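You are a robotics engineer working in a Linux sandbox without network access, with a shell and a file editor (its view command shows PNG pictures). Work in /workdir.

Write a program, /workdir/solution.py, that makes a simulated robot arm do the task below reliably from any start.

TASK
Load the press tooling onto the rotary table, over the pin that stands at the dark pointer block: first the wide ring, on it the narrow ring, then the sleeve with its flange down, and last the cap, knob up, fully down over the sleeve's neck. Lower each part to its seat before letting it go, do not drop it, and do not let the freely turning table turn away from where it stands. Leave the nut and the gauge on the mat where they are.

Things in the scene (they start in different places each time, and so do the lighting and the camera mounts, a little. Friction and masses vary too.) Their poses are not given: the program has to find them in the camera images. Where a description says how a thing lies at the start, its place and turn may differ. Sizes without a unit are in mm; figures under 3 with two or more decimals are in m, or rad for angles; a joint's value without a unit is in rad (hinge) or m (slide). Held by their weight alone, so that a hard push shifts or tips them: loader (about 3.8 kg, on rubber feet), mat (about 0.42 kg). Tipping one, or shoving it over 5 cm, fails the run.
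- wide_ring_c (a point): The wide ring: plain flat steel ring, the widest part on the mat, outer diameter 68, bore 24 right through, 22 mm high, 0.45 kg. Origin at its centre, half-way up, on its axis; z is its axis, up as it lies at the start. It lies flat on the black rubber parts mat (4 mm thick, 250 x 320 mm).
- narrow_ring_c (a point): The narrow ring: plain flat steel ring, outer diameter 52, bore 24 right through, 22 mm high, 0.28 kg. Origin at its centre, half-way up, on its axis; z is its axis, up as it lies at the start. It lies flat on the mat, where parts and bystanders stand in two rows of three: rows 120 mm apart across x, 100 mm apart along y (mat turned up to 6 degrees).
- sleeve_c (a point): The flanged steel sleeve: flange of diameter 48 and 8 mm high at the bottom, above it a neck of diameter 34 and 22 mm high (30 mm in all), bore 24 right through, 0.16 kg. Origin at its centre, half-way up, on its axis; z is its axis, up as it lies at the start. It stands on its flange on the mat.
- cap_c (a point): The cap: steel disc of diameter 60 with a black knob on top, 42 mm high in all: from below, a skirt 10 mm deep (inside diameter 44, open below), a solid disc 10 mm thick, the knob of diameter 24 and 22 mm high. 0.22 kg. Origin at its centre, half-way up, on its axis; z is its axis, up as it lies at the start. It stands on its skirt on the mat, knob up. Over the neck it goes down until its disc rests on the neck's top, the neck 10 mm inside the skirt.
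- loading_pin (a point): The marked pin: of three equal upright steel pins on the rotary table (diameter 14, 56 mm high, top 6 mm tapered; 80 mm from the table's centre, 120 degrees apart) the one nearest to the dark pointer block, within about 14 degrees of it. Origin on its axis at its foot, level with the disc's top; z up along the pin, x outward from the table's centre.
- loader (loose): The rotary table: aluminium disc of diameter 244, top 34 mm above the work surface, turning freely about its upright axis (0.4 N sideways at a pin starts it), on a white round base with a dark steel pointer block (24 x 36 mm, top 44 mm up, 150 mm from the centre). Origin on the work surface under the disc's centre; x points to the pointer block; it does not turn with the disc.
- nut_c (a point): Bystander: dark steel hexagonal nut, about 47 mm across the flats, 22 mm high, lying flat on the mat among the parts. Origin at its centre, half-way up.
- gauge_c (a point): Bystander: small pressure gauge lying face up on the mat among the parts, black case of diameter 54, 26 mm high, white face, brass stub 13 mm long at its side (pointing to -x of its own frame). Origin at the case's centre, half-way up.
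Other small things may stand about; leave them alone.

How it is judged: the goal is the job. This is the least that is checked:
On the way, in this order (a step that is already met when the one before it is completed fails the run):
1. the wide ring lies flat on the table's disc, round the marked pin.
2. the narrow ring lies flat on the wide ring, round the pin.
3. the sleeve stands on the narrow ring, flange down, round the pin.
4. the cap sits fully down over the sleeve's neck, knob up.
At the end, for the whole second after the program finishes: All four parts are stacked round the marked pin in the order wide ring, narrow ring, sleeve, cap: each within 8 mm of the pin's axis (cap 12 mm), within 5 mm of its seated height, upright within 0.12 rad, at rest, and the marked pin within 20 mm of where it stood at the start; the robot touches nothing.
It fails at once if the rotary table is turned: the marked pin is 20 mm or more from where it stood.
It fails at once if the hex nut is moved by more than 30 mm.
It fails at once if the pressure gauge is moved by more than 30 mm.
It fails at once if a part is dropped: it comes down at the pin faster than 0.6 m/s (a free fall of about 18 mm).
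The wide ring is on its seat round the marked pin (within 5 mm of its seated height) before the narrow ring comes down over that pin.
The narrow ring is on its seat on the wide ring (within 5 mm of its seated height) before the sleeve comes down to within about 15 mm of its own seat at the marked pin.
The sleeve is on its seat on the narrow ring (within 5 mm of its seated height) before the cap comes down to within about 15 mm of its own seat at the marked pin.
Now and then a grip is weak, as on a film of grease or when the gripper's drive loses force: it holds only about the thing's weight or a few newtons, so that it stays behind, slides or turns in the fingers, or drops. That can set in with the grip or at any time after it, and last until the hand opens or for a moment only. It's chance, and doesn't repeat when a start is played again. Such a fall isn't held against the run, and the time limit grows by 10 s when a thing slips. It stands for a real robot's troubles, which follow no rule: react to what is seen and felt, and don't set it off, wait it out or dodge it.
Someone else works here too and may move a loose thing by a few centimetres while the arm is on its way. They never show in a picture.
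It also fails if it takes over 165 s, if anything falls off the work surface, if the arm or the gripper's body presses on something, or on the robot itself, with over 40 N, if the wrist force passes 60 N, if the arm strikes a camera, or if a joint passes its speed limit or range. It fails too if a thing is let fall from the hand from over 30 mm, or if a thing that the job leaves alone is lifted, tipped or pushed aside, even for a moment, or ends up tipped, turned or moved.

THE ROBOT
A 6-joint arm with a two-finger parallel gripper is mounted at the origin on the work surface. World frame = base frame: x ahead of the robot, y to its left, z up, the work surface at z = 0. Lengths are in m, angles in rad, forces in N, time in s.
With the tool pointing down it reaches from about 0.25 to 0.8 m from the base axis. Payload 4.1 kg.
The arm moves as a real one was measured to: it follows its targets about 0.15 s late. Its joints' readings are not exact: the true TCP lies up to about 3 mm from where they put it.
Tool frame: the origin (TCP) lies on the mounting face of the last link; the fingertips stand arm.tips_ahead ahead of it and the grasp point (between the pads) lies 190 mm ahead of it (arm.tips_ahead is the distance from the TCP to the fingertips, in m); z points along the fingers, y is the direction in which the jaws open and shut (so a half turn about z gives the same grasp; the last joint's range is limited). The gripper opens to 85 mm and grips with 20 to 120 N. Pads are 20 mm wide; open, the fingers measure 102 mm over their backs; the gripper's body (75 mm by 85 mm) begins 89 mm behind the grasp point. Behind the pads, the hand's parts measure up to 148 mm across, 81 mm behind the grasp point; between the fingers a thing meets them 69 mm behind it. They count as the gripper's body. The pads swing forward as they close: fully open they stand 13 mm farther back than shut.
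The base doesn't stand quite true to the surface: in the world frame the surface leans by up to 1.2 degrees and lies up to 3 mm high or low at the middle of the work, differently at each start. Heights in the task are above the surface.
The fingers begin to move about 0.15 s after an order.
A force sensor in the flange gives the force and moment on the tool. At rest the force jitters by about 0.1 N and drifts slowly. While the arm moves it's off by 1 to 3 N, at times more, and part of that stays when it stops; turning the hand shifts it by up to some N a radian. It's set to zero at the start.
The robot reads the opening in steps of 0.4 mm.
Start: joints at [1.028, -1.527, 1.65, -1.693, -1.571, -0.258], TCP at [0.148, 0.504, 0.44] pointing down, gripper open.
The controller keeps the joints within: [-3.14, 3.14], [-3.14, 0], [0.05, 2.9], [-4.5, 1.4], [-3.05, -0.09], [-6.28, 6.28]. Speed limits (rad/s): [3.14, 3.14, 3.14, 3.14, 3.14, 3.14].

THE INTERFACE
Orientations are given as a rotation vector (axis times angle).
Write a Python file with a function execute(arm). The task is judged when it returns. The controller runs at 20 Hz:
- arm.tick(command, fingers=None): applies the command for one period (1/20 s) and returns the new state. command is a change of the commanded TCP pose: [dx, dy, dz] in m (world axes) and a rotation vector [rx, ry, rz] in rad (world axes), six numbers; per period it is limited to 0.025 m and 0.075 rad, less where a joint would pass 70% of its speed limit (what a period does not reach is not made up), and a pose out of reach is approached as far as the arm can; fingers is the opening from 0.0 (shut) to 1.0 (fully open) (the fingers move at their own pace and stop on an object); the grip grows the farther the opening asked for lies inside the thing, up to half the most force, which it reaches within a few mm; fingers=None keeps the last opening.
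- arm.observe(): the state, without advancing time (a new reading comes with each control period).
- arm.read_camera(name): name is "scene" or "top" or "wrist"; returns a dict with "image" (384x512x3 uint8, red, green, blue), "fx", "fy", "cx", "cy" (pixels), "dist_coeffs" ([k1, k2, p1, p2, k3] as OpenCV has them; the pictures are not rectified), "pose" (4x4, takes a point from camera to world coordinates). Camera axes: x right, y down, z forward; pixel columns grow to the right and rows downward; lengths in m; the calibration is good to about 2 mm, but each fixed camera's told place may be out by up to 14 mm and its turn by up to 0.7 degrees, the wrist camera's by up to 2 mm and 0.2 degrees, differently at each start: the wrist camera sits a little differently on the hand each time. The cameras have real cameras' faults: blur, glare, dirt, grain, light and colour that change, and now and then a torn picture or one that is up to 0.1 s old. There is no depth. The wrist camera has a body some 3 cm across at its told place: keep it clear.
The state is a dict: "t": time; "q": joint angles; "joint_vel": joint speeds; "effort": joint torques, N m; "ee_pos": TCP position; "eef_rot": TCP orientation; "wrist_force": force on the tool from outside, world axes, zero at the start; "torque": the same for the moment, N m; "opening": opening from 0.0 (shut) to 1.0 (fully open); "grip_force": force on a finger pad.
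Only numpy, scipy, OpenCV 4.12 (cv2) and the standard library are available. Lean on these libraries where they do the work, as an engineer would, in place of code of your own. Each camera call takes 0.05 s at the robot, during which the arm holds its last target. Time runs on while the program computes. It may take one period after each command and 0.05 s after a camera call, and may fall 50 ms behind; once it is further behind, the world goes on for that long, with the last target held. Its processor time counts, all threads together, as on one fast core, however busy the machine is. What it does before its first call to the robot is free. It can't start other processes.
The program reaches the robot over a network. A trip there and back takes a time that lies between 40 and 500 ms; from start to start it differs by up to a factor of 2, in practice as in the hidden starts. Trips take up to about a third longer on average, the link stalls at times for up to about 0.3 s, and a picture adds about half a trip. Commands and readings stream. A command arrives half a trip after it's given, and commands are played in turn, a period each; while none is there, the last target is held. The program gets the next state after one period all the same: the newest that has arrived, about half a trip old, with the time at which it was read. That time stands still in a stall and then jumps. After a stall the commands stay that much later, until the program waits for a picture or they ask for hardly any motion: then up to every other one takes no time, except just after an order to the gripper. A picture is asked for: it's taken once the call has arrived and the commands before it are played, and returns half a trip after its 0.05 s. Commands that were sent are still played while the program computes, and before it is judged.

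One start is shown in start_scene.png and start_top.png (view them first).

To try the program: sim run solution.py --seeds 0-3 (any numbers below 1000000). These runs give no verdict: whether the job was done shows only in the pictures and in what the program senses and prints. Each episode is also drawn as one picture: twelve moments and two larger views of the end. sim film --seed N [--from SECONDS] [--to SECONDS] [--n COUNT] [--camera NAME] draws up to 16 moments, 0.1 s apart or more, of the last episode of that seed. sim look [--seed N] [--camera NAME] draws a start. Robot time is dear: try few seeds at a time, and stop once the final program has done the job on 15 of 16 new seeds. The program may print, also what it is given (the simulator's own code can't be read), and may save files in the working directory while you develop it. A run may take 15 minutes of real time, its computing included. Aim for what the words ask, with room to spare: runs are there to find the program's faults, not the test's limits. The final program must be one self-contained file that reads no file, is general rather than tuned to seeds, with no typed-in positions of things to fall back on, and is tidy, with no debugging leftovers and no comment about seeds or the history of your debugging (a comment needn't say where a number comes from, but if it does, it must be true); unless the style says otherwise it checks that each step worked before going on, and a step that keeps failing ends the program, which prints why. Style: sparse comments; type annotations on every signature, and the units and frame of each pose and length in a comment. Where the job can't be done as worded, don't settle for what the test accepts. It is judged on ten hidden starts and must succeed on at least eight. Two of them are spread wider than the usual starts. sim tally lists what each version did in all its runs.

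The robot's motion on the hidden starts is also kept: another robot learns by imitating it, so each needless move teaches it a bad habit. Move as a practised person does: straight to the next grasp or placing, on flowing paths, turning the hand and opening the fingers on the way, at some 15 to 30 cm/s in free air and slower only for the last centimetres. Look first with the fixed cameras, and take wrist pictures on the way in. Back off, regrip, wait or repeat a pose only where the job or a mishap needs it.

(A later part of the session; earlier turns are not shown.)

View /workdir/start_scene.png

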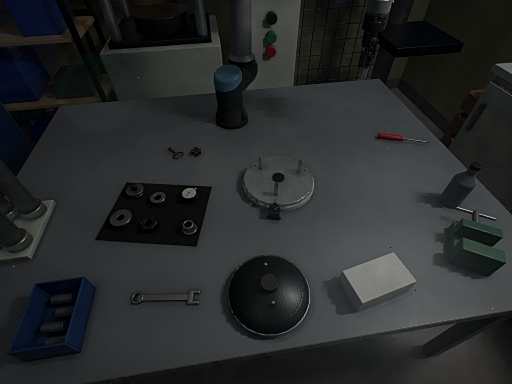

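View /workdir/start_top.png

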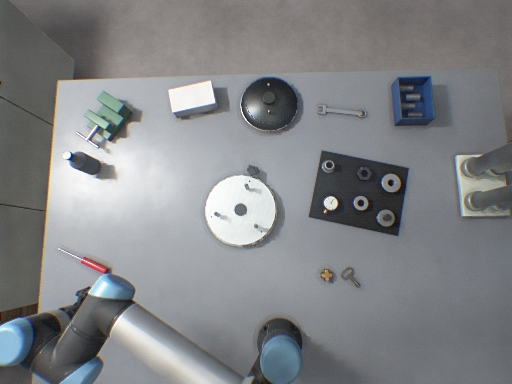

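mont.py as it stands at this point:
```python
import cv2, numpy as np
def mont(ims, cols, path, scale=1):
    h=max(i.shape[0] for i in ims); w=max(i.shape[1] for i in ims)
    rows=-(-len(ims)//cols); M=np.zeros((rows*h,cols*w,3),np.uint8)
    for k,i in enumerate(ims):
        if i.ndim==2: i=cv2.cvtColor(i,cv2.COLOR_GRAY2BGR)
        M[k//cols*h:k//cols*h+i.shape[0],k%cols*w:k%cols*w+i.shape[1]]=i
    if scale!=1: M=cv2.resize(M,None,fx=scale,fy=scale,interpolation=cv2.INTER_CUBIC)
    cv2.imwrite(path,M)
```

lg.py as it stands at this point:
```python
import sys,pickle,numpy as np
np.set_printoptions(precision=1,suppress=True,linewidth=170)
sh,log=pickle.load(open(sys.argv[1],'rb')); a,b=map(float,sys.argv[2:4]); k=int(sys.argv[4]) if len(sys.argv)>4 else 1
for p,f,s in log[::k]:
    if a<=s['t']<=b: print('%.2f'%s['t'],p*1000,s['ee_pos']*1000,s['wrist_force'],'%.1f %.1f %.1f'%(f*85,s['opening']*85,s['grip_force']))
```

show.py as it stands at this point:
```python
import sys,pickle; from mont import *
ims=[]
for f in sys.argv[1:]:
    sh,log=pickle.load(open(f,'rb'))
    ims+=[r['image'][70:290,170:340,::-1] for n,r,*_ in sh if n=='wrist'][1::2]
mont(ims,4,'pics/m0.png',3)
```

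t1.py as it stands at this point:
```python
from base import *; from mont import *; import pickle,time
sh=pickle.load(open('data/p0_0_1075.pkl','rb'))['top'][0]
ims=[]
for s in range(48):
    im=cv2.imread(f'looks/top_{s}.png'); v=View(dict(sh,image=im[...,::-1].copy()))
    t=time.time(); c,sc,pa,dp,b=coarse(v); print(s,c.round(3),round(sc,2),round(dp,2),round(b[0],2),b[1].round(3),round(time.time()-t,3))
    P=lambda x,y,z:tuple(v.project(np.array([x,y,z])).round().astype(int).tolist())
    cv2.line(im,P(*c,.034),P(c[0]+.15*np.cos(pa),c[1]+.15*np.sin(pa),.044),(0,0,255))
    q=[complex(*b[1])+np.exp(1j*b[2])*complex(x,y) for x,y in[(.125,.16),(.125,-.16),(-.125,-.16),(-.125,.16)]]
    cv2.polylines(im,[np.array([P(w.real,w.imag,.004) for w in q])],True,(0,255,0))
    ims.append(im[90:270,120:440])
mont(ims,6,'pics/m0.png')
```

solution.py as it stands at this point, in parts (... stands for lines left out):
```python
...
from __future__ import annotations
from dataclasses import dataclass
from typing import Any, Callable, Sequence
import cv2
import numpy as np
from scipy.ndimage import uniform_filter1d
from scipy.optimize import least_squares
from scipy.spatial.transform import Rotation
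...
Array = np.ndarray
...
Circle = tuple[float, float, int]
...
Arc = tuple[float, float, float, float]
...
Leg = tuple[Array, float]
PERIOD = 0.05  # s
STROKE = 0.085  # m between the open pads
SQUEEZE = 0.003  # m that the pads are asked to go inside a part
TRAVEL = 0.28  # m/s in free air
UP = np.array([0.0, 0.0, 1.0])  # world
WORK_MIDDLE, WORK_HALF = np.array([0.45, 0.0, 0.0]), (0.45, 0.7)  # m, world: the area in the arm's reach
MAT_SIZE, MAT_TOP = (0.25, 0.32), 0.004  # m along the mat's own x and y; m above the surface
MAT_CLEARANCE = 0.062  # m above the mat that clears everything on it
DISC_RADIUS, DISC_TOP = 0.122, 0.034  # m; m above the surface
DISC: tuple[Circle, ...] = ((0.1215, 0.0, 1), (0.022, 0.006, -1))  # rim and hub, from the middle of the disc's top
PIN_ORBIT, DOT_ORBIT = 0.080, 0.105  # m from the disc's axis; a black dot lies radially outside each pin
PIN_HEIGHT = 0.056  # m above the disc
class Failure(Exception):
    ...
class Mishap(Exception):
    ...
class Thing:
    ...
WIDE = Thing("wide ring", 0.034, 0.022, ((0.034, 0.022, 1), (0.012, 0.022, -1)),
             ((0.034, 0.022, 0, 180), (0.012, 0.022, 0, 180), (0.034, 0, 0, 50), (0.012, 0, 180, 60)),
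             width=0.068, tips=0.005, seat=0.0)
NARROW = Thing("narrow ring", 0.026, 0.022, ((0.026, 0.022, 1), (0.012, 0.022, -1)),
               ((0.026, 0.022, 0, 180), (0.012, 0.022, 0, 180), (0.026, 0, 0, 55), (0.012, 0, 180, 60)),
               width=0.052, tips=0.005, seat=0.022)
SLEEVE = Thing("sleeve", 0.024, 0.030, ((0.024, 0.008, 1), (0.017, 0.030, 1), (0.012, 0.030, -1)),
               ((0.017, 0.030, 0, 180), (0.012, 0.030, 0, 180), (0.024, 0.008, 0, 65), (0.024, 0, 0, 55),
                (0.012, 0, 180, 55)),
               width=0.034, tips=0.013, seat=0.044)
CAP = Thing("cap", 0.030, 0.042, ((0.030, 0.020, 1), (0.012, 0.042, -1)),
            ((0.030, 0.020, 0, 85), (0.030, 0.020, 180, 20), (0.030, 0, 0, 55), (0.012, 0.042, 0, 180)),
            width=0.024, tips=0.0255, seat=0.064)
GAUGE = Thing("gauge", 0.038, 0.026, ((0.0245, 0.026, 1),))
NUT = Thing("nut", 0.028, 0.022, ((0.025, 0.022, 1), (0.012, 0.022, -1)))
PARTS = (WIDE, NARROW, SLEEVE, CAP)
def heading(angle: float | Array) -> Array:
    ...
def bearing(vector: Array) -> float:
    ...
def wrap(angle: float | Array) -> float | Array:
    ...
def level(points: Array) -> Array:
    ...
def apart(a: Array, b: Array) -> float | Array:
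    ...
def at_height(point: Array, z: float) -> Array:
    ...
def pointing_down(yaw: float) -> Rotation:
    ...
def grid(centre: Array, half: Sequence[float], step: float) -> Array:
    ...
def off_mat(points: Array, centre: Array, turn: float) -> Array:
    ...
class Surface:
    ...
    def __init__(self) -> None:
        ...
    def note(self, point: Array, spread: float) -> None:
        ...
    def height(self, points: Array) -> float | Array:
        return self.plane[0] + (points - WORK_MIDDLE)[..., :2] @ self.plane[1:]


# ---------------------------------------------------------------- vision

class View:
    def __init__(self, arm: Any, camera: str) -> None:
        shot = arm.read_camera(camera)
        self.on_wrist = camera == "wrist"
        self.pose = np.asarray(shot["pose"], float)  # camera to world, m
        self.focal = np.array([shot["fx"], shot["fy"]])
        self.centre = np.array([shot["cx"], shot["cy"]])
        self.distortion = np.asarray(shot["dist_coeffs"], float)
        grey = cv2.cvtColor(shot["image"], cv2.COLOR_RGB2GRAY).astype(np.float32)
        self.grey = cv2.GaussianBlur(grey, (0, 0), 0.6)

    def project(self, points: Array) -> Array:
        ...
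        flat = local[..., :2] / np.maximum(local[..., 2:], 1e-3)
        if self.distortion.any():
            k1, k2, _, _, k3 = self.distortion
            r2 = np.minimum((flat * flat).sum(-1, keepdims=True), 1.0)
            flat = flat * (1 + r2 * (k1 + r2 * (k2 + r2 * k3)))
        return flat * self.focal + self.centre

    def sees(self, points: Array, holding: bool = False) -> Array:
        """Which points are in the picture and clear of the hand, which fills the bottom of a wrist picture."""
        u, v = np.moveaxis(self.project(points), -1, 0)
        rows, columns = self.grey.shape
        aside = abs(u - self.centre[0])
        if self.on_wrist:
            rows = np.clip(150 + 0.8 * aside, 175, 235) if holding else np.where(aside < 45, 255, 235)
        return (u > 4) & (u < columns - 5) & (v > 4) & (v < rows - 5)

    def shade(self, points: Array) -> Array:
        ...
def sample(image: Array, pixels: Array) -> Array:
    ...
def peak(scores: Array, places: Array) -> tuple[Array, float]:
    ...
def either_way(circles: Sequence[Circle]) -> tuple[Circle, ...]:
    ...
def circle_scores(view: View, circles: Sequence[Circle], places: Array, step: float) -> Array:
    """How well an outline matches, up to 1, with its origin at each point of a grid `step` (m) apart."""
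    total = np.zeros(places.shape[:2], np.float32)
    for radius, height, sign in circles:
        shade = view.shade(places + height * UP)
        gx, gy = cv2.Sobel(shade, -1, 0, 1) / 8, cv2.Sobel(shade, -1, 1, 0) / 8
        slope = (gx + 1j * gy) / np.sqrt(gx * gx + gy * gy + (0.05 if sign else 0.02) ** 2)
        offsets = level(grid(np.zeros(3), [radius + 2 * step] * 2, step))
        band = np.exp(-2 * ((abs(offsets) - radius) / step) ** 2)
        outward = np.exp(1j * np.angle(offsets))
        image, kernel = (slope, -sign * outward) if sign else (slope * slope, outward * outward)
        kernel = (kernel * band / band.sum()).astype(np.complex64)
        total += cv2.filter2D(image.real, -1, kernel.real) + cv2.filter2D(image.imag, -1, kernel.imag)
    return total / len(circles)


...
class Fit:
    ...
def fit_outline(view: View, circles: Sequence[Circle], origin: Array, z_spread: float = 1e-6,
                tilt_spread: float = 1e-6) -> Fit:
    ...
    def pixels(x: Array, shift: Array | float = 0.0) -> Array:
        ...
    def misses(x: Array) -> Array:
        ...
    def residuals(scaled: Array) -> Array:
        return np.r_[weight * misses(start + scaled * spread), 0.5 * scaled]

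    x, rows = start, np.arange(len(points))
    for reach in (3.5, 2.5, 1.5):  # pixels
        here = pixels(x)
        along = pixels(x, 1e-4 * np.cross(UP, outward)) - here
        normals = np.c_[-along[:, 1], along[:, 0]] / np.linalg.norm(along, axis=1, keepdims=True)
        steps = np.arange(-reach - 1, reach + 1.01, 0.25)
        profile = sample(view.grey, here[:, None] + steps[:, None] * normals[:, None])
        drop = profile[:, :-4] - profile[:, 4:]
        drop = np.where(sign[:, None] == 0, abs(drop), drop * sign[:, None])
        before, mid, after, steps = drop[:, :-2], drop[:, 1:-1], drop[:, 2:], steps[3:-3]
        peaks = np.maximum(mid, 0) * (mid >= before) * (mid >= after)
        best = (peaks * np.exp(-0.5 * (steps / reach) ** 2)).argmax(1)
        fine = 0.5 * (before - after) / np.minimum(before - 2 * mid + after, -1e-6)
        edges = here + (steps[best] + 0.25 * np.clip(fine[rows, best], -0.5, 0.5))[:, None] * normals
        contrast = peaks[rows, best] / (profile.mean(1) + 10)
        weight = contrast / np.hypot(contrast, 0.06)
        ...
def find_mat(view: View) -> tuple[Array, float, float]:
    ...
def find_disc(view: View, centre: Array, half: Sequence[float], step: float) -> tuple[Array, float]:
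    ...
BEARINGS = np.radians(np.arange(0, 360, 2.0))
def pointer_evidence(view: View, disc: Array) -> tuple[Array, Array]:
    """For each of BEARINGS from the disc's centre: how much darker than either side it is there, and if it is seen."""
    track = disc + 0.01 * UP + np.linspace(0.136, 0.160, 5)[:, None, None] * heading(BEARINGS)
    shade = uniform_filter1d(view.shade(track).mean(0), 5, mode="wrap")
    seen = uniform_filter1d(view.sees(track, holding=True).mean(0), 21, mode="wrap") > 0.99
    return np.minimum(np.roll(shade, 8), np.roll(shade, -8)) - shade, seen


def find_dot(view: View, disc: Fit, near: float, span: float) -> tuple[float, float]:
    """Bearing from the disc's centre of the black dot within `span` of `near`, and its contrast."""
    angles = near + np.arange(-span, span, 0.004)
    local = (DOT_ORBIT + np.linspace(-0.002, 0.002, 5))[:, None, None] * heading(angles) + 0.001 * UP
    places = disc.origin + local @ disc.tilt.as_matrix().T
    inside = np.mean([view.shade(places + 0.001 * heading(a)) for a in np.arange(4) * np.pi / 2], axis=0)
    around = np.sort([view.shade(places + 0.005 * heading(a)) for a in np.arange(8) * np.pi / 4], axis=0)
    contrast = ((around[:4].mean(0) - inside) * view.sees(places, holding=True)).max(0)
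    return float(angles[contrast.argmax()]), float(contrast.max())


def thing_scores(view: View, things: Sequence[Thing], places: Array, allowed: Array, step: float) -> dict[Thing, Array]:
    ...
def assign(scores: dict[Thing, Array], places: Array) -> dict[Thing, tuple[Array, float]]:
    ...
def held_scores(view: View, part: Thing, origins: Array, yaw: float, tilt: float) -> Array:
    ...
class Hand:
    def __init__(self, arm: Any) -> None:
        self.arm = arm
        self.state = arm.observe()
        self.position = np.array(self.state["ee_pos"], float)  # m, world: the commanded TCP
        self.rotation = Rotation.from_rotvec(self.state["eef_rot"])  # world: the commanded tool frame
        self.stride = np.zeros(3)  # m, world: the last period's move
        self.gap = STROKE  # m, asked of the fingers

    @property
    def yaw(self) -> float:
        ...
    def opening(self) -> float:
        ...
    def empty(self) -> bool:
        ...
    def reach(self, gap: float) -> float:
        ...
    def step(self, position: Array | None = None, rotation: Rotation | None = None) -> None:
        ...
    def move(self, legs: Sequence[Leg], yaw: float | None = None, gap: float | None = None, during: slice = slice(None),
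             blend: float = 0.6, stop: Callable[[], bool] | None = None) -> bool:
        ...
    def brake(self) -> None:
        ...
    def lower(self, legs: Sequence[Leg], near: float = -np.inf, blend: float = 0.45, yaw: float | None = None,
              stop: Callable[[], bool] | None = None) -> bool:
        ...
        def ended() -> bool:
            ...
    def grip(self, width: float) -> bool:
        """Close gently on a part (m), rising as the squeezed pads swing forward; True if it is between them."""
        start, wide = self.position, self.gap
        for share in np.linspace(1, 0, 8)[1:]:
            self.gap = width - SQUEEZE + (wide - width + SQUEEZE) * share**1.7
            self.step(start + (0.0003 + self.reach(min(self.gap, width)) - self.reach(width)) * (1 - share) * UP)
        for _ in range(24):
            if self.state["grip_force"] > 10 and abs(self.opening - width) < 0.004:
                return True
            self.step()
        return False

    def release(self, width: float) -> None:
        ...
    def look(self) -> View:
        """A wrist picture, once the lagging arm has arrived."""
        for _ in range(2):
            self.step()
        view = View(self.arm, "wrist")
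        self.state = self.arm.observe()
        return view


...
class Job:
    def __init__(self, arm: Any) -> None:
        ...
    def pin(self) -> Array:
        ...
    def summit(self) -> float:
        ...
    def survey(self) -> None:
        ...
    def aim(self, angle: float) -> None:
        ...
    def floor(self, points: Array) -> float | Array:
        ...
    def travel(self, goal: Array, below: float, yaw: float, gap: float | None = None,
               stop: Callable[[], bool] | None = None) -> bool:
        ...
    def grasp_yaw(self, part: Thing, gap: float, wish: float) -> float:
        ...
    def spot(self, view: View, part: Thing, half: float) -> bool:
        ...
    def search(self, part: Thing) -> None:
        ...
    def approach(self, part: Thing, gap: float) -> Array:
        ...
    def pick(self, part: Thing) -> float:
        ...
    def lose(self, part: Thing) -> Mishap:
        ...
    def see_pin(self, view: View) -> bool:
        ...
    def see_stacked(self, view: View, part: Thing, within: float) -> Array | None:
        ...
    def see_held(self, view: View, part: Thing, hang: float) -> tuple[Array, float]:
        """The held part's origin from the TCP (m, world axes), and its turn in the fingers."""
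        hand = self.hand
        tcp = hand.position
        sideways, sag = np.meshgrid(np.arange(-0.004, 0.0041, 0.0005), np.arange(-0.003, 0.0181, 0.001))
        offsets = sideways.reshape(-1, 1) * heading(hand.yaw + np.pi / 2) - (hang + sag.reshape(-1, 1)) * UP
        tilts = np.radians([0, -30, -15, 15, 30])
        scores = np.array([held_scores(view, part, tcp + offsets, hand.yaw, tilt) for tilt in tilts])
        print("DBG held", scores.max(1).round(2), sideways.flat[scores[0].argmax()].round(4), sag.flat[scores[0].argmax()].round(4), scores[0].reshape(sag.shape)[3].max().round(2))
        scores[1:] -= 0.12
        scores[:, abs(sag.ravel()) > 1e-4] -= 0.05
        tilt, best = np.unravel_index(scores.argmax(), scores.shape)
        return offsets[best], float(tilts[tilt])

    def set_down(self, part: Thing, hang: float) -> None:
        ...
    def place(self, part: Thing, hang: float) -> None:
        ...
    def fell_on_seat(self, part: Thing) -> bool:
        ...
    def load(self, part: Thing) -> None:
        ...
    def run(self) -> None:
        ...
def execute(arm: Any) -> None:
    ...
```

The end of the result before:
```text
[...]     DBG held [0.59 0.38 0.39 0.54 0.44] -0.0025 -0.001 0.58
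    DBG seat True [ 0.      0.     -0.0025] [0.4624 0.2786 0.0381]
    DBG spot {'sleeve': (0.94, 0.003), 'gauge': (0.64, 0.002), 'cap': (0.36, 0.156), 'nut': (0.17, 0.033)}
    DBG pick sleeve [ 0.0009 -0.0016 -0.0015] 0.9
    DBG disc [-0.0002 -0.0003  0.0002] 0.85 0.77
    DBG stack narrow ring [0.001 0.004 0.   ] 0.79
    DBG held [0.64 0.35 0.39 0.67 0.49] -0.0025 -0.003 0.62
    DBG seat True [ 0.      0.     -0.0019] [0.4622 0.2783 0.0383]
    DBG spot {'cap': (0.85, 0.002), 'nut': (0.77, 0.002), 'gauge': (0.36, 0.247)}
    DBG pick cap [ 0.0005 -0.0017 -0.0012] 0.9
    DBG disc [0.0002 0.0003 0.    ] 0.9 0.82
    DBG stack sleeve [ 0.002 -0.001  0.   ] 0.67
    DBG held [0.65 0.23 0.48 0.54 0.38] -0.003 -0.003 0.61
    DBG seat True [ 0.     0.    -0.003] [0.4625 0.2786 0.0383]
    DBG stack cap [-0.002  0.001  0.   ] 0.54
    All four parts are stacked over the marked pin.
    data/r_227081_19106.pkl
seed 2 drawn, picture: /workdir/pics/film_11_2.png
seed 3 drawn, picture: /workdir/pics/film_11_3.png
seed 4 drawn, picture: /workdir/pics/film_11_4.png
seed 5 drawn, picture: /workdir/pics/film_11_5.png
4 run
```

```bash
cd /workdir; cat > show.py <<'E'
import sys,pickle; from mont import *
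ims=[]
for a in sys.argv[1:]:
    f,ks=a.split(':'); sh,log=pickle.load(open('data/'+f+'.pkl','rb')); w=[x for x in sh if x[0]=='wrist']
    for k in (map(int,ks.split(',')) if ks else range(len(w))):
        im=cv2.normalize(w[k][1]['image'][0:290,90:420,::-1].copy(),None,0,255,cv2.NORM_MINMAX); cv2.putText(im,'%d t=%.1f'%(k,w[k][2]['t']),(3,12),0,.4,(0,255,255)); ims.append(im)
mont(ims,4,'pics/m0.png',1.5)
E
python show.py r_227079_19102:1,3,5,7 r_227099_19104:5,6,7,9 r_227119_19105:2,3 r_227081_19106:1,2; python lg.py data/r_227119_19105.pkl 4.5 7 ; python lg.py data/r_227099_19104.pkl 26 36 4
```

View /workdir/pics/m0.png

```text
4.53 [499.2 232.4 209.9] [499.2 232.4 216.3] [10.4  2.4 -0.7] 69.7 84.8 0.0
4.58 [499.2 232.4 210. ] [499.2 232.4 213.9] [ 9.8  2.8 -0.8] 67.4 84.8 0.0
4.63 [499.2 232.4 210.5] [499.2 232.4 212.1] [10.6  2.3  0. ] 65.7 84.8 0.0
4.68 [499.2 232.4 210.8] [499.2 232.4 211. ] [10.4  1.8 -0.7] 65.0 84.8 0.0
4.74 [499.2 232.4 210.8] [499.2 232.4 210.3] [10.3  2.3  0.2] 65.0 84.8 0.0
4.78 [499.2 232.4 210.8] [499.2 232.4 210.1] [9.8 2.1 0.4] 65.0 82.5 0.0
4.83 [499.2 232.4 210.8] [499.2 232.4 210. ] [10.2  2.   0.2] 65.0 79.0 0.0
4.88 [499.2 232.4 210.8] [499.2 232.4 209.9] [10.3  2.   0.3] 65.0 75.1 0.0
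4.92 [499.2 232.4 210.8] [499.2 232.4 209.9] [10.1  2.   0.2] 65.0 71.2 0.0
4.99 [499.2 232.4 210.8] [499.5 232.  210.6] [ 9.2 -4.8  8.7] 65.0 67.7 7.2
5.03 [499.2 232.4 210.8] [499.5 232.  211. ] [ 3.9 -6.4 15.7] 65.0 66.5 25.3
5.08 [499.2 232.4 210.9] [499.5 232.  211.3] [ 5.7 -5.4 12.4] 65.0 65.8 36.5
5.13 [499.2 232.4 211.4] [499.5 232.  211.4] [ 8.1 -5.2  9.5] 65.0 65.8 37.6
5.17 [499.2 232.4 212.6] [499.5 232.  211.4] [ 8.6 -4.7  8.7] 65.0 65.8 37.6
5.23 [499.2 232.4 215. ] [499.4 232.2 211.2] [ 8.7  1.3 -0.5] 65.0 65.4 12.3
5.28 [499.2 232.4 218.8] [499.3 232.3 211. ] [10.4  1.1  1.4] 65.0 65.4 12.7
5.33 [499.2 232.4 224. ] [499.3 232.3 211. ] [10.9  0.9  1.5] 65.0 65.4 12.8
5.38 [499.2 232.4 230.6] [499.3 232.4 211. ] [10.4  1.1  1.2] 65.0 65.4 12.8
5.43 [499.2 232.2 238.3] [499.3 232.4 211. ] [10.8  1.9 -0.7] 65.0 65.4 12.7
5.48 [499.4 231.3 246.4] [499.2 232.3 211.2] [10.9  1.1 -1.3] 65.0 65.4 12.7
5.53 [499.7 229.3 254.2] [499.2 232.3 211.7] [10.9  0.7 -2. ] 65.0 65.4 12.6
5.59 [500.3 225.5 261.1] [499.2 232.3 213.3] [11.3  1.4 -1.6] 65.0 65.4 12.2
5.62 [501.2 219.5 266.9] [499.2 232.3 214.8] [10.8  1.1 -1.9] 65.0 65.4 11.9
5.68 [502.5 211.2 271.4] [499.2 232.3 218.8] [11.1  1.1 -1.3] 65.0 65.0 11.0
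5.72 [504.1 200.9 274.9] [499.2 232.3 222.6] [11.   0.6 -0.8] 65.0 65.0 10.2
5.78 [506.  188.9 277.4] [499.3 232.2 229.5] [ 9.9  1.9 -0.5] 65.0 65.0 7.9
5.84 [508.1 175.8 279.4] [499.4 231.7 237.6] [ 9.1  2.4 -0.3] 65.0 65.0 0.0
5.89 [509.7 165.3 280.9] [499.7 230.5 244.9] [ 9.2  2.  -0.7] 65.0 65.0 0.0
5.92 [510.9 158.  282. ] [499.9 229.  249.8] [ 9.3  1.7 -0.6] 65.0 65.0 0.0
5.98 [511.5 153.6 282.7] [500.6 224.9 257.7] [10.   2.4  0. ] 65.0 65.0 0.0
6.03 [511.8 151.9 282.9] [501.3 220.4 262.7] [9.7 2.7 0.4] 65.0 65.0 0.0
6.08 [511.8 152.  282.9] [502.7 211.8 268.5] [9.4 3.4 0.9] 65.0 65.0 0.0
6.13 [511.7 152.7 282.7] [504.2 202.4 272.4] [10.   3.6 -0.9] 65.0 65.0 0.0
6.18 [511.4 154.5 282.2] [505.9 191.7 275.5] [9.4 2.5 0.3] 65.0 65.0 0.0
6.23 [510.9 158.  281.2] [507.6 180.8 277.9] [ 9.9  1.7 -0. ] 65.0 65.0 0.0
6.28 [510.  163.6 279.7] [508.9 172.7 279.4] [ 9.1  0.9 -0.3] 85.0 65.0 0.0
6.33 [508.8 171.3 277.5] [510.2 163.7 281. ] [ 8.6  1.3 -0.1] 85.0 65.0 0.0
6.38 [507.3 181.  274.8] [511.  158.6 281.9] [10.9  0.7 -0.2] 85.0 65.0 0.0
6.43 [505.6 191.8 271.7] [511.3 155.8 282.3] [ 9.5  1.  -0.6] 85.0 65.0 0.0
6.48 [503.9 202.6 268.7] [511.4 155.  282.3] [ 9.8  1.6 -0.2] 85.0 65.0 0.0
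6.53 [502.4 212.3 266. ] [511.3 155.9 282. ] [10.4  1.3 -0.1] 85.0 65.0 0.0
6.58 [501.2 220.1 263.8] [510.8 159.1 281. ] [ 9.6  1.4 -0.1] 85.0 65.0 0.0
6.63 [500.4 225.6 262.3] [510.  164.1 279.6] [10.1  0.6  0.3] 85.0 67.3 0.0
6.68 [499.8 229.1 261.3] [509.  171.  277.6] [9.1 0.9 0.3] 85.0 74.7 0.0
6.73 [499.5 230.9 260.8] [507.8 179.4 275.3] [9.4 3.6 0.1] 85.0 82.1 0.0
6.78 [499.4 231.6 260.6] [506.3 188.9 272.6] [ 9.5  1.9 -1.8] 85.0 84.8 0.0
6.83 [499.4 231.7 260.5] [504.9 198.6 269.9] [10.6  2.7 -0.6] 85.0 84.8 0.0
6.88 [499.4 231.7 260.5] [503.4 207.5 267.4] [10.5  3.7 -0.1] 85.0 84.8 0.0
6.93 [499.4 231.7 260.5] [502.2 215.2 265.2] [11.5  4.5  0.7] 85.0 84.8 0.0
26.17 [ 542.6 -161.2  308.7] [ 546.8 -245.9  293.3] [ 1.8 -0.2 -0.8] 31.0 31.5 17.9
26.37 [ 540.1 -106.1  318.4] [ 544.5 -191.5  303.3] [ 1.1 -1.6 -2.8] 31.0 31.5 17.9
26.57 [537.5 -51.1 328.1] [ 542.  -136.5  313. ] [-1.5 -1.  -0.4] 31.0 31.5 17.9
26.76 [535.5  -5.8 336.1] [539.6 -83.7 322.3] [ 1.2 -0.3 -2.3] 31.0 31.5 17.9
26.97 [534.8   8.9 338.6] [537.  -29.4 331.8] [-0.3  0.5 -2.2] 31.0 31.5 17.9
27.17 [534.8   9.3 338.7] [535.2   1.7 337.3] [-0.4  0.3 -1.6] 31.0 31.5 17.9
27.76 [535.1   2.9 337.6] [534.8   9.3 338.6] [ 0.1 -0.7 -2.1] 31.0 31.5 17.9
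27.96 [536.7 -32.9 331.3] [534.8   7.3 338.3] [ 0.1  0.2 -1.7] 31.0 31.5 17.9
28.16 [539.2 -87.1 321.8] [535.9 -13.2 334.7] [ 1.7  0.5 -2.9] 31.0 31.5 17.9
28.36 [ 541.7 -142.2  312.1] [538.4 -59.6 326.5] [-0.8  0.8 -0.2] 31.0 31.5 17.9
28.56 [ 544.2 -197.3  302.4] [ 540.9 -113.9  317. ] [ 0.4  0.7 -2.6] 31.0 31.5 17.9
28.76 [ 546.7 -252.3  292.7] [ 543.5 -168.9  307.3] [ 0.7  0.4 -1.2] 31.0 31.5 17.9
28.95 [ 548.9 -298.2  284.6] [ 545.8 -221.3  298.1] [ 0.1 -1.9 -2.5] 31.0 31.5 17.9
29.16 [ 549.6 -313.7  281.9] [ 548.1 -274.2  288.8] [ 0.3 -0.4 -2.4] 31.0 31.5 17.9
29.36 [ 549.6 -314.2  281.2] [ 549.2 -306.1  283. ] [ 0.4 -1.4 -0.8] 31.0 31.5 17.9
29.56 [ 549.6 -314.2  271.7] [ 549.5 -313.6  281.6] [ 0.4  0.  -1.8] 31.0 31.5 17.9
29.76 [ 549.6 -314.2  256.3] [ 549.6 -314.2  277.5] [ 0.5  0.1 -1.4] 31.0 31.5 17.9
29.96 [ 549.6 -314.2  248.9] [ 549.6 -314.2  264.4] [-0.5 -0.5 -0.7] 31.0 31.5 17.9
30.16 [ 549.6 -314.2  247.2] [ 549.6 -314.2  252.3] [-0.2 -0.7 -1.4] 31.0 31.5 17.9
30.36 [ 549.6 -314.2  245.6] [ 549.6 -314.2  248.1] [ 0.1 -0.7 -1.4] 31.0 31.5 17.9
30.55 [ 549.6 -314.2  244. ] [ 549.6 -314.2  246.4] [ 0.3 -0.7 -2. ] 31.0 31.5 17.9
30.75 [ 549.6 -314.2  242.4] [ 549.6 -314.2  244.8] [ 0.3 -0.1 -1.3] 31.0 31.5 17.9
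30.96 [ 549.6 -314.2  240.8] [ 549.6 -314.2  243.1] [ 0.1  0.2 -1. ] 31.0 31.5 17.9
31.16 [ 549.6 -314.2  239.2] [ 549.6 -314.2  241.5] [ 0.1 -0.3 -1. ] 31.0 31.5 17.9
31.36 [ 549.6 -314.2  237.6] [ 549.6 -314.2  240. ] [ 0.4 -0.  -2.2] 31.0 31.5 17.9
31.56 [ 549.6 -314.2  236. ] [ 549.6 -314.2  238.4] [-0.1  0.3 -1.9] 31.0 31.5 17.9
31.74 [ 549.6 -314.2  234.4] [ 549.6 -314.2  236.9] [ 0.5 -0.2 -1.2] 31.0 31.5 17.9
31.96 [ 549.6 -314.2  232.8] [ 549.6 -314.2  235.2] [ 0.5 -0.3 -1.8] 31.0 31.5 17.9
32.16 [ 549.6 -314.2  231.2] [ 549.6 -314.2  233.6] [ 0.2 -0.2 -1.6] 31.0 31.5 17.9
32.36 [ 549.6 -314.2  229.6] [ 549.6 -314.2  231.9] [-0.3 -0.2 -1.8] 31.0 31.5 17.9
32.56 [ 549.6 -314.2  228. ] [ 549.6 -314.2  230.3] [ 0.1 -0.4 -1.5] 31.0 31.5 17.9
32.76 [ 549.6 -314.2  226.4] [ 549.6 -314.2  228.7] [-0.2 -0.1 -1.4] 31.0 31.5 17.9
32.96 [ 549.6 -314.2  224.8] [ 549.6 -314.2  227.1] [ 0.3 -0.1 -1.3] 31.0 31.5 17.9
33.16 [ 549.6 -314.2  223.2] [ 549.6 -314.2  225.5] [ 0.2 -0.4 -1.6] 31.0 31.5 17.9
33.36 [ 549.6 -314.2  221.6] [ 549.6 -314.2  224. ] [ 0.3 -0.6 -1.1] 31.0 31.5 17.9
33.56 [ 549.6 -314.2  220. ] [ 549.6 -314.2  222.3] [ 0.  -0.5 -0.9] 31.0 31.5 17.9
33.75 [ 549.6 -314.2  218.4] [ 549.6 -314.2  220.8] [ 0.3 -0.3 -1.6] 31.0 31.5 17.9
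33.96 [ 549.6 -314.2  220. ] [ 549.5 -314.2  219.3] [-1.7  0.6  2. ] 50.0 31.5 18.5
34.15 [ 549.6 -314.2  220. ] [ 549.5 -314.2  218.8] [ 0.  -0.2 -1.9] 50.0 31.5 18.5
34.34 [ 549.6 -314.2  220.6] [ 549.6 -314.2  219.9] [ 0.2  0.3 -0.2] 50.0 47.1 0.0
34.56 [ 549.6 -314.2  233. ] [ 549.6 -314.2  220. ] [ 0.1  0.4 -0.7] 50.0 49.8 0.0
34.76 [ 549.6 -314.2  256.9] [ 549.6 -314.2  224.9] [-0.2 -0.2 -1.7] 56.0 49.8 0.0
34.96 [ 549.6 -314.2  264.5] [ 549.6 -314.3  244.5] [0.3 0.5 0.5] 56.0 56.0 0.0
35.45 [ 549.6 -314.3  264.5] [ 549.6 -314.2  264.6] [-0.1 -0.  -0.2] 56.0 56.0 0.0
35.64 [ 549.5 -316.4  256.7] [ 549.6 -314.2  264.6] [-0.1  0.1 -0.5] 56.0 56.0 0.0
35.85 [ 549.5 -317.3  239.1] [ 549.6 -315.2  261.9] [-0.4 -0.2 -0.1] 56.0 56.0 0.0
```

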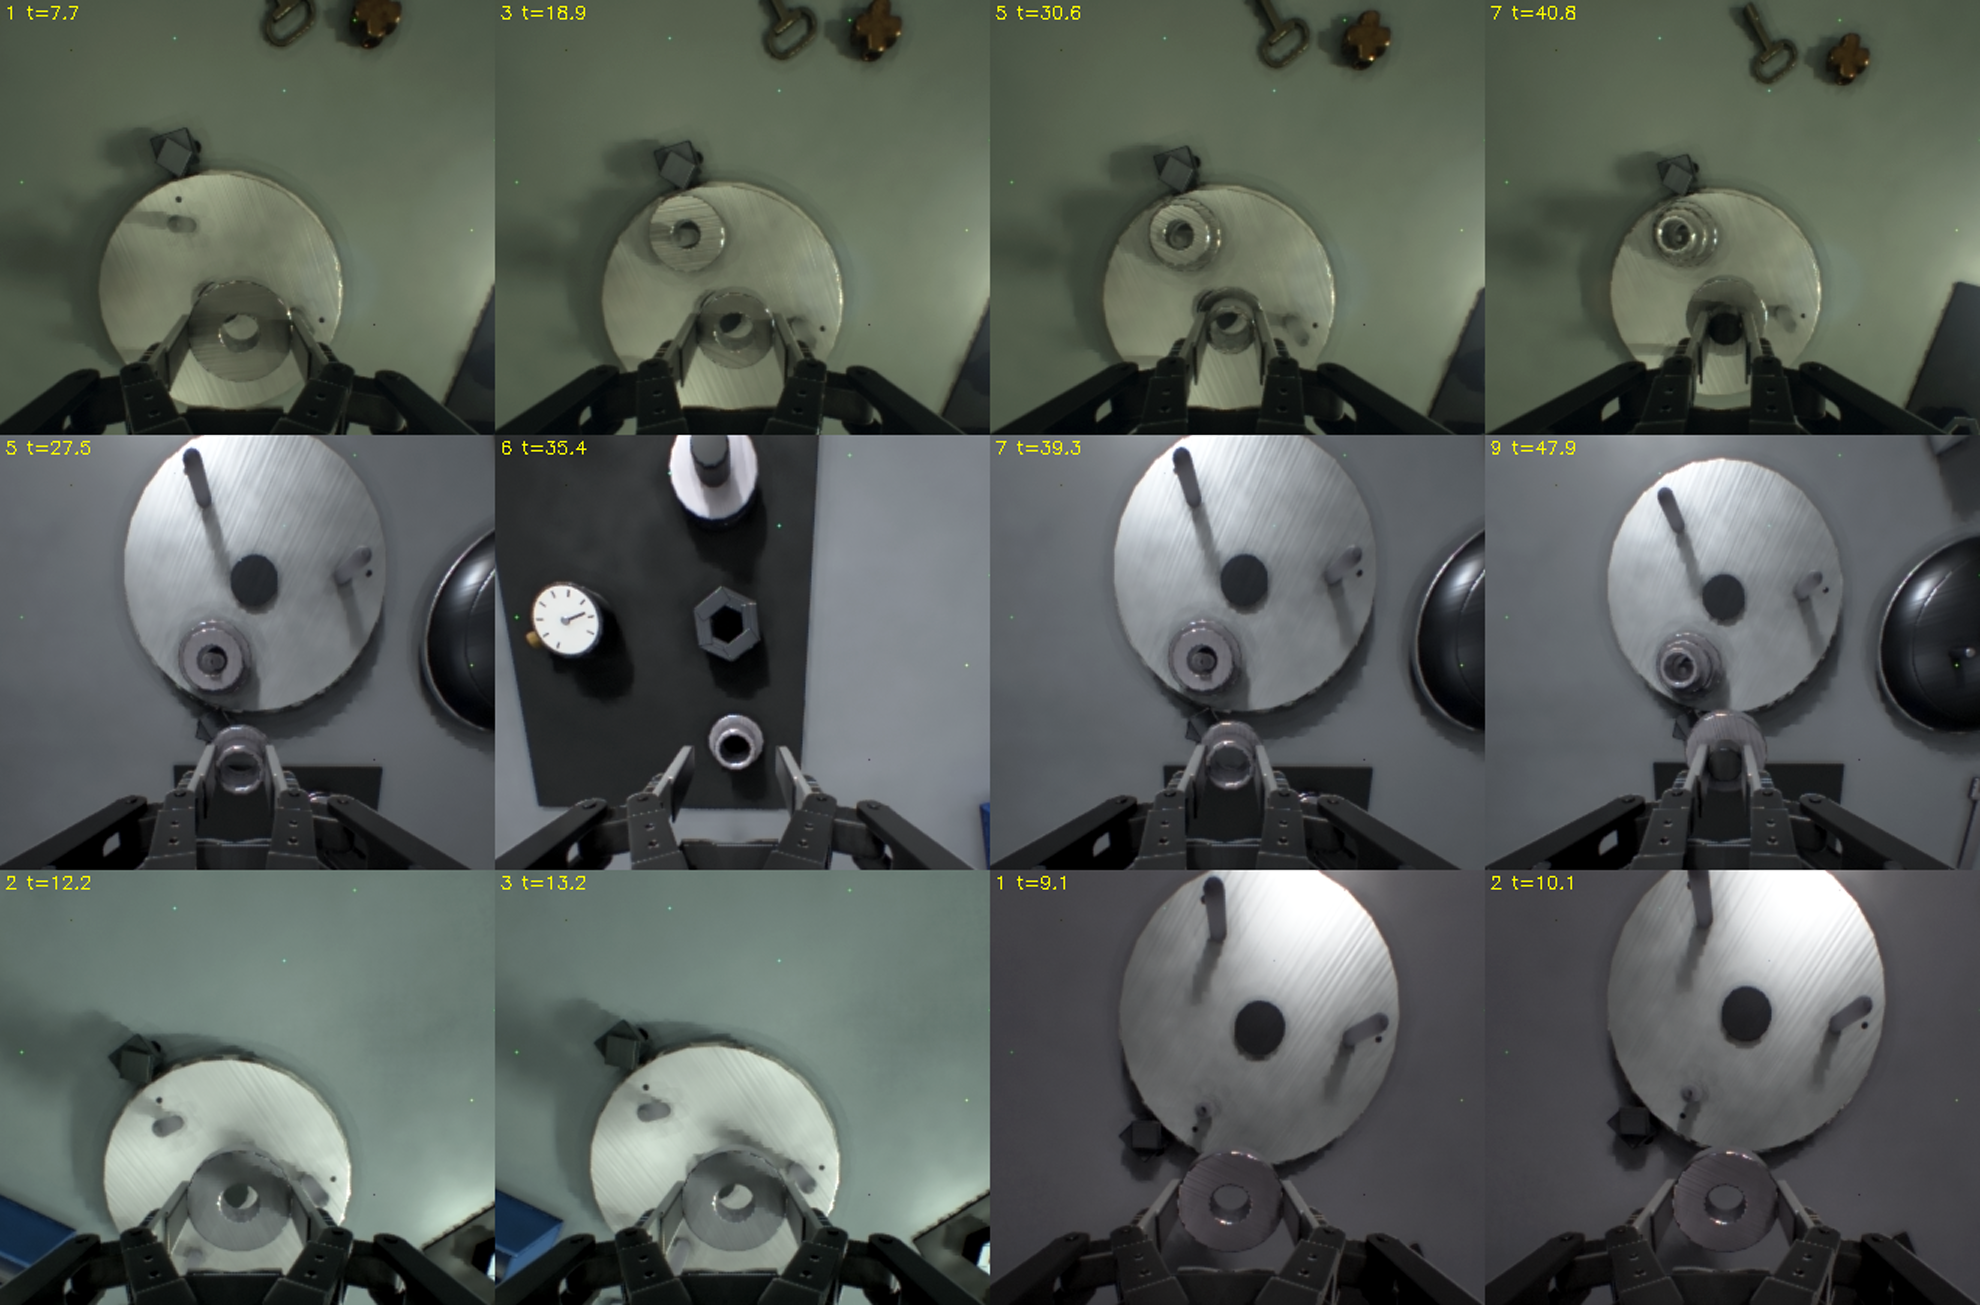

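```bash
cd /workdir; python - <<'E'
s=open('solution.py').read()
def rep(a,b,n=1):
    global s
    assert s.count(a)>=1,a
    s=s.replace(a,b)
rep('''camera: str) -> None:
        shot = arm.read_camera(camera)
        self.on_wrist = camera == "wrist"''','''camera: str, holding: bool = False) -> None:
        shot = arm.read_camera(camera)
        self.on_wrist, self.holding = camera == "wrist", holding''')
rep('''    def sees(self, points: Array, holding: bool = False) -> Array:''','''    def sees(self, points: Array) -> Array:''')
rep('''        u, v = np.moveaxis(self.project(points), -1, 0)
''','''        return self.clear(self.project(points))

    def clear(self, pixels: Array) -> Array:
        u, v = pixels[..., 0], pixels[..., 1]
''')
rep('''rows = np.clip(150 + 0.8 * aside, 175, 235) if holding else np.where(aside < 45, 255, 235)
        return (u > 4) & (u < columns - 5) & (v > 4) & (v < rows - 5)''','''rows = np.minimum(184 + aside**2 / 120, 236) if self.holding else np.where(aside < 45, 264, 236)
        return (u > 3) & (u < columns - 4) & (v > 3) & (v < rows - 4)''')
rep('''        shade = view.shade(places + height * UP)
        gx, gy = cv2.Sobel(shade, -1, 0, 1) / 8, cv2.Sobel(shade, -1, 1, 0) / 8
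        slope = (gx + 1j * gy) /''','''        pixels = view.project(places + height * UP)
        shade = np.log(sample(view.grey, pixels) + 10)
        gx, gy = cv2.Sobel(shade, -1, 0, 1) / 8, cv2.Sobel(shade, -1, 1, 0) / 8
        slope = view.clear(pixels) * (gx + 1j * gy) /''')
rep('''weight = contrast / np.hypot(contrast, 0.06)''','''weight = view.clear(here) * contrast / np.hypot(contrast, 0.06)''')
rep('view.sees(track, holding=True)','view.sees(track)'); rep('view.sees(places, holding=True)','view.sees(places)')
rep('''        view = View(self.arm, "wrist")
''','''        view = View(self.arm, "wrist", self.state["grip_force"] > 0.5)
''')
rep('''        self.gap = STROKE  # m, asked of the fingers
''','''        self.gap = STROKE  # m, asked of the fingers
        camera = View(arm, "wrist").pose
        self.tcp_in_camera = np.linalg.solve(camera, np.r_[self.position, 1])  # m, wrist camera frame, homogeneous
''')
rep('tcp = hand.position\n','tcp = (view.pose @ hand.tcp_in_camera)[:3]\n')
rep('self.state["grip_force"] > 10 and','self.state["grip_force"] > 8 and')
open('solution.py','w').write(s)
E
cat > t11.py <<'E'
from solution import *; import pickle,glob,sys,time
np.set_printoptions(precision=1,suppress=True,linewidth=170)
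class A:
    def __init__(s,r): s.r=r
    def read_camera(s,n): return s.r
w0=pickle.load(open('data/p0_0_1075.pkl','rb')); T=np.linalg.solve(w0['wrist'][0]['pose'],np.r_[w0['s']['ee_pos'],1])
for f in sorted(glob.glob(sys.argv[1])):
    sh,log=pickle.load(open(f,'rb')); v=View(A([x for x in sh if x[0]=='top'][0][1]),'top'); d0,_=find_disc(v,WORK_MIDDLE+DISC_TOP*UP,(.33,.55),.004); print(f)
    for n,r,s,p in sh:
        if n!='wrist' or s['grip_force']<1: continue
        v=View(A(r),'wrist',True); tcp=(v.pose@T)[:3]; part=min(PARTS,key=lambda q:abs(q.width-.003-s['opening']*.085))
        g,sc=max((find_disc(v,d0+z*UP,(.07,.07),.003) for z in (-.007,0,.007)),key=lambda f:f[1]); d=fit_outline(v,DISC,g,.01,.008)
        yaw=bearing(Rotation.from_rotvec(s['eef_rot']).apply([1,0,0])); hang=part.tips+.2085-.057+np.sqrt(.057**2-(part.width/2-.005)**2)+.0006
        sw,sag=np.meshgrid(np.arange(-.005,.0051,.0005),np.arange(-.005,.0181,.001)); off=sw.reshape(-1,1)*heading(yaw+np.pi/2)-(hang+sag.reshape(-1,1))*UP
        S=np.array([held_scores(v,part,tcp+off,yaw,t) for t in np.radians([0,-30,-15,15,30])]); k=S[0].argmax()
        print('  %-11s'%part.name,'lag',(tcp-p)*1000,'disc',d.origin*1000,'%.2f %.2f'%(sc,d.support),np.degrees(d.tilt.as_rotvec()[:2]),'held y%.1f sag%.0f'%(sw.flat[k]*1e3,sag.flat[k]*1e3),(S.max(1)*100).astype(int),'%.2f'%S[0].reshape(sag.shape)[5].max())
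E
python t11.py 'data/r_*'
```

```text
data/r_226114_7986.pkl
  wide ring   lag [-0.3  1.3 -0.6] disc [ 586.8 -285.3   35. ] 0.84 0.81 [ 0.3 -0.2] held y-2.0 sag0 [59 19 41 52 40] 0.59
  narrow ring lag [-0.2  1.1 -0.4] disc [ 586.7 -285.3   35. ] 0.84 0.82 [ 0.3 -0.2] held y-2.0 sag-1 [55 30 35 41 40] 0.54
  sleeve      lag [ 0.1  1.5 -0.2] disc [ 586.8 -285.4   34.9] 0.84 0.78 [ 0.3 -0.2] held y-1.5 sag-3 [69 40 43 65 56] 0.67
  cap         lag [-0.5  1.2 -0.3] disc [ 586.9 -285.1   35.4] 0.87 0.84 [ 0.3 -0.2] held y-2.0 sag-3 [61 33 62 48 34] 0.60
data/r_226119_7987.pkl
  wide ring   lag [-0.3 -1.  -0.5] disc [555.  276.3  35. ] 0.78 0.74 [-0.4  0.4] held y-0.0 sag1 [58 31 42 50 47] 0.58
  narrow ring lag [-0.7 -1.1 -0.3] disc [554.9 276.   35.1] 0.79 0.74 [-0.3  0.4] held y-0.0 sag-1 [64 31 42 55 54] 0.63
  sleeve      lag [-0.3 -0.8 -0.2] disc [555.  275.9  35.4] 0.78 0.70 [-0.2  0.4] held y0.5 sag-3 [66 36 45 61 57] 0.64
  cap         lag [-0.2 -2.1 -0.3] disc [555.6 275.6  36.6] 0.78 0.58 [-0.3  0.1] held y1.0 sag-1 [65 44 53 49 35] 0.65
data/r_227079_19102.pkl
  wide ring   lag [ 0.1  1.2 -0.5] disc [ 484.2 -281.    29.8] 0.37 0.38 [-5.2 -0.1] held y-2.0 sag1 [59 22 39 51 41] 0.60
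  narrow ring lag [ 1.1  2.2 -0.4] disc [ 481.4 -285.3   31.2] 0.35 0.40 [-0.1 -4.2] held y-2.0 sag0 [56 31 39 53 45] 0.56
  sleeve      lag [ 0.6  1.7 -0.2] disc [ 483.2 -284.1   30.8] 0.35 0.40 [-1.9 -0.3] held y-0.5 sag2 [56 34 44 59 51] 0.56
  cap         lag [ 0.4  1.9 -0.3] disc [ 483.3 -283.2   31.4] 0.34 0.38 [-3.  -0.2] held y-2.0 sag3 [73 35 59 44 42] 0.72
data/r_227081_19106.pkl
  wide ring   lag [-0.1 -1.4 -0.6] disc [531.4 319.   38. ] 0.76 0.74 [ 1.2 -0.5] held y-2.0 sag0 [59 26 41 52 44] 0.59
  wide ring   lag [-0.1  0.5 -0.5] disc [531.6 318.8  38.1] 0.76 0.76 [ 1.  -0.4] held y-2.0 sag0 [65 32 45 58 47] 0.66
  narrow ring lag [ 0.1 -0.8 -0.3] disc [531.5 319.   38. ] 0.76 0.74 [ 1.3 -0.4] held y-2.0 sag0 [59 32 41 54 48] 0.59
  sleeve      lag [-0.1 -1.3 -0.4] disc [531.3 318.7  38.4] 0.78 0.72 [ 1.3 -0.6] held y-2.0 sag0 [62 34 42 65 48] 0.63
  cap         lag [ 0.4 -2.3 -0.5] disc [531.4 319.   38.5] 0.86 0.81 [ 0.9 -0.5] held y-2.0 sag-3 [71 28 48 52 33] 0.69
data/r_227099_19104.pkl
  wide ring   lag [-0.8 -2.  -0.8] disc [587.3 136.8  35.5] 0.75 0.75 [ 1.1 -1.1] held y-1.5 sag8 [80 43 60 74 63] 0.67
  narrow ring lag [-0.4 -0.9 -0.6] disc [587.2 136.8  35.7] 0.72 0.68 [ 0.6 -0.8] held y-0.0 sag1 [75 40 55 76 72] 0.75
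  sleeve      lag [ 0.  -1.  -0.3] disc [587.2 137.1  34.9] 0.80 0.78 [ 0.8 -1. ] held y-2.0 sag-5 [62 38 40 59 50] 0.50
  sleeve      lag [ 0.1 -1.1 -0.3] disc [587.2 137.   35.1] 0.80 0.76 [ 0.9 -0.9] held y-1.0 sag0 [72 41 53 58 52] 0.72
  cap         lag [ 0.3 -1.1 -0.4] disc [587.2 136.7  35.5] 0.86 0.89 [ 1.1 -0.9] held y-1.0 sag2 [67 22 40 55 30] 0.67
data/r_227119_19105.pkl
  wide ring   lag [-0.3  1.3 -0.7] disc [ 611.8 -316.5   40. ] 0.36 0.40 [2.7 0.3] held y-2.5 sag2 [66 23 44 61 43] 0.65
  wide ring   lag [-0.2 -0.3 -0.6] disc [ 611.9 -315.4   38.5] 0.37 0.43 [0.5 1. ] held y-2.0 sag2 [65 25 45 61 43] 0.64
  narrow ring lag [-0.   1.3 -0.5] disc [ 611.4 -315.4   38.2] 0.38 0.42 [0.6 0.2] held y-2.5 sag3 [68 38 50 59 49] 0.66
  sleeve      lag [-0.4  1.  -0.3] disc [ 611.6 -315.8   38.2] 0.38 0.42 [0.9 0.8] held y-1.0 sag0 [70 47 60 67 66] 0.70
  cap         lag [-0.3  0.8 -0.4] disc [ 611.5 -316.    38.3] 0.37 0.42 [1.5 0.2] held y-1.5 sag4 [84 57 67 48 49] 0.83
```

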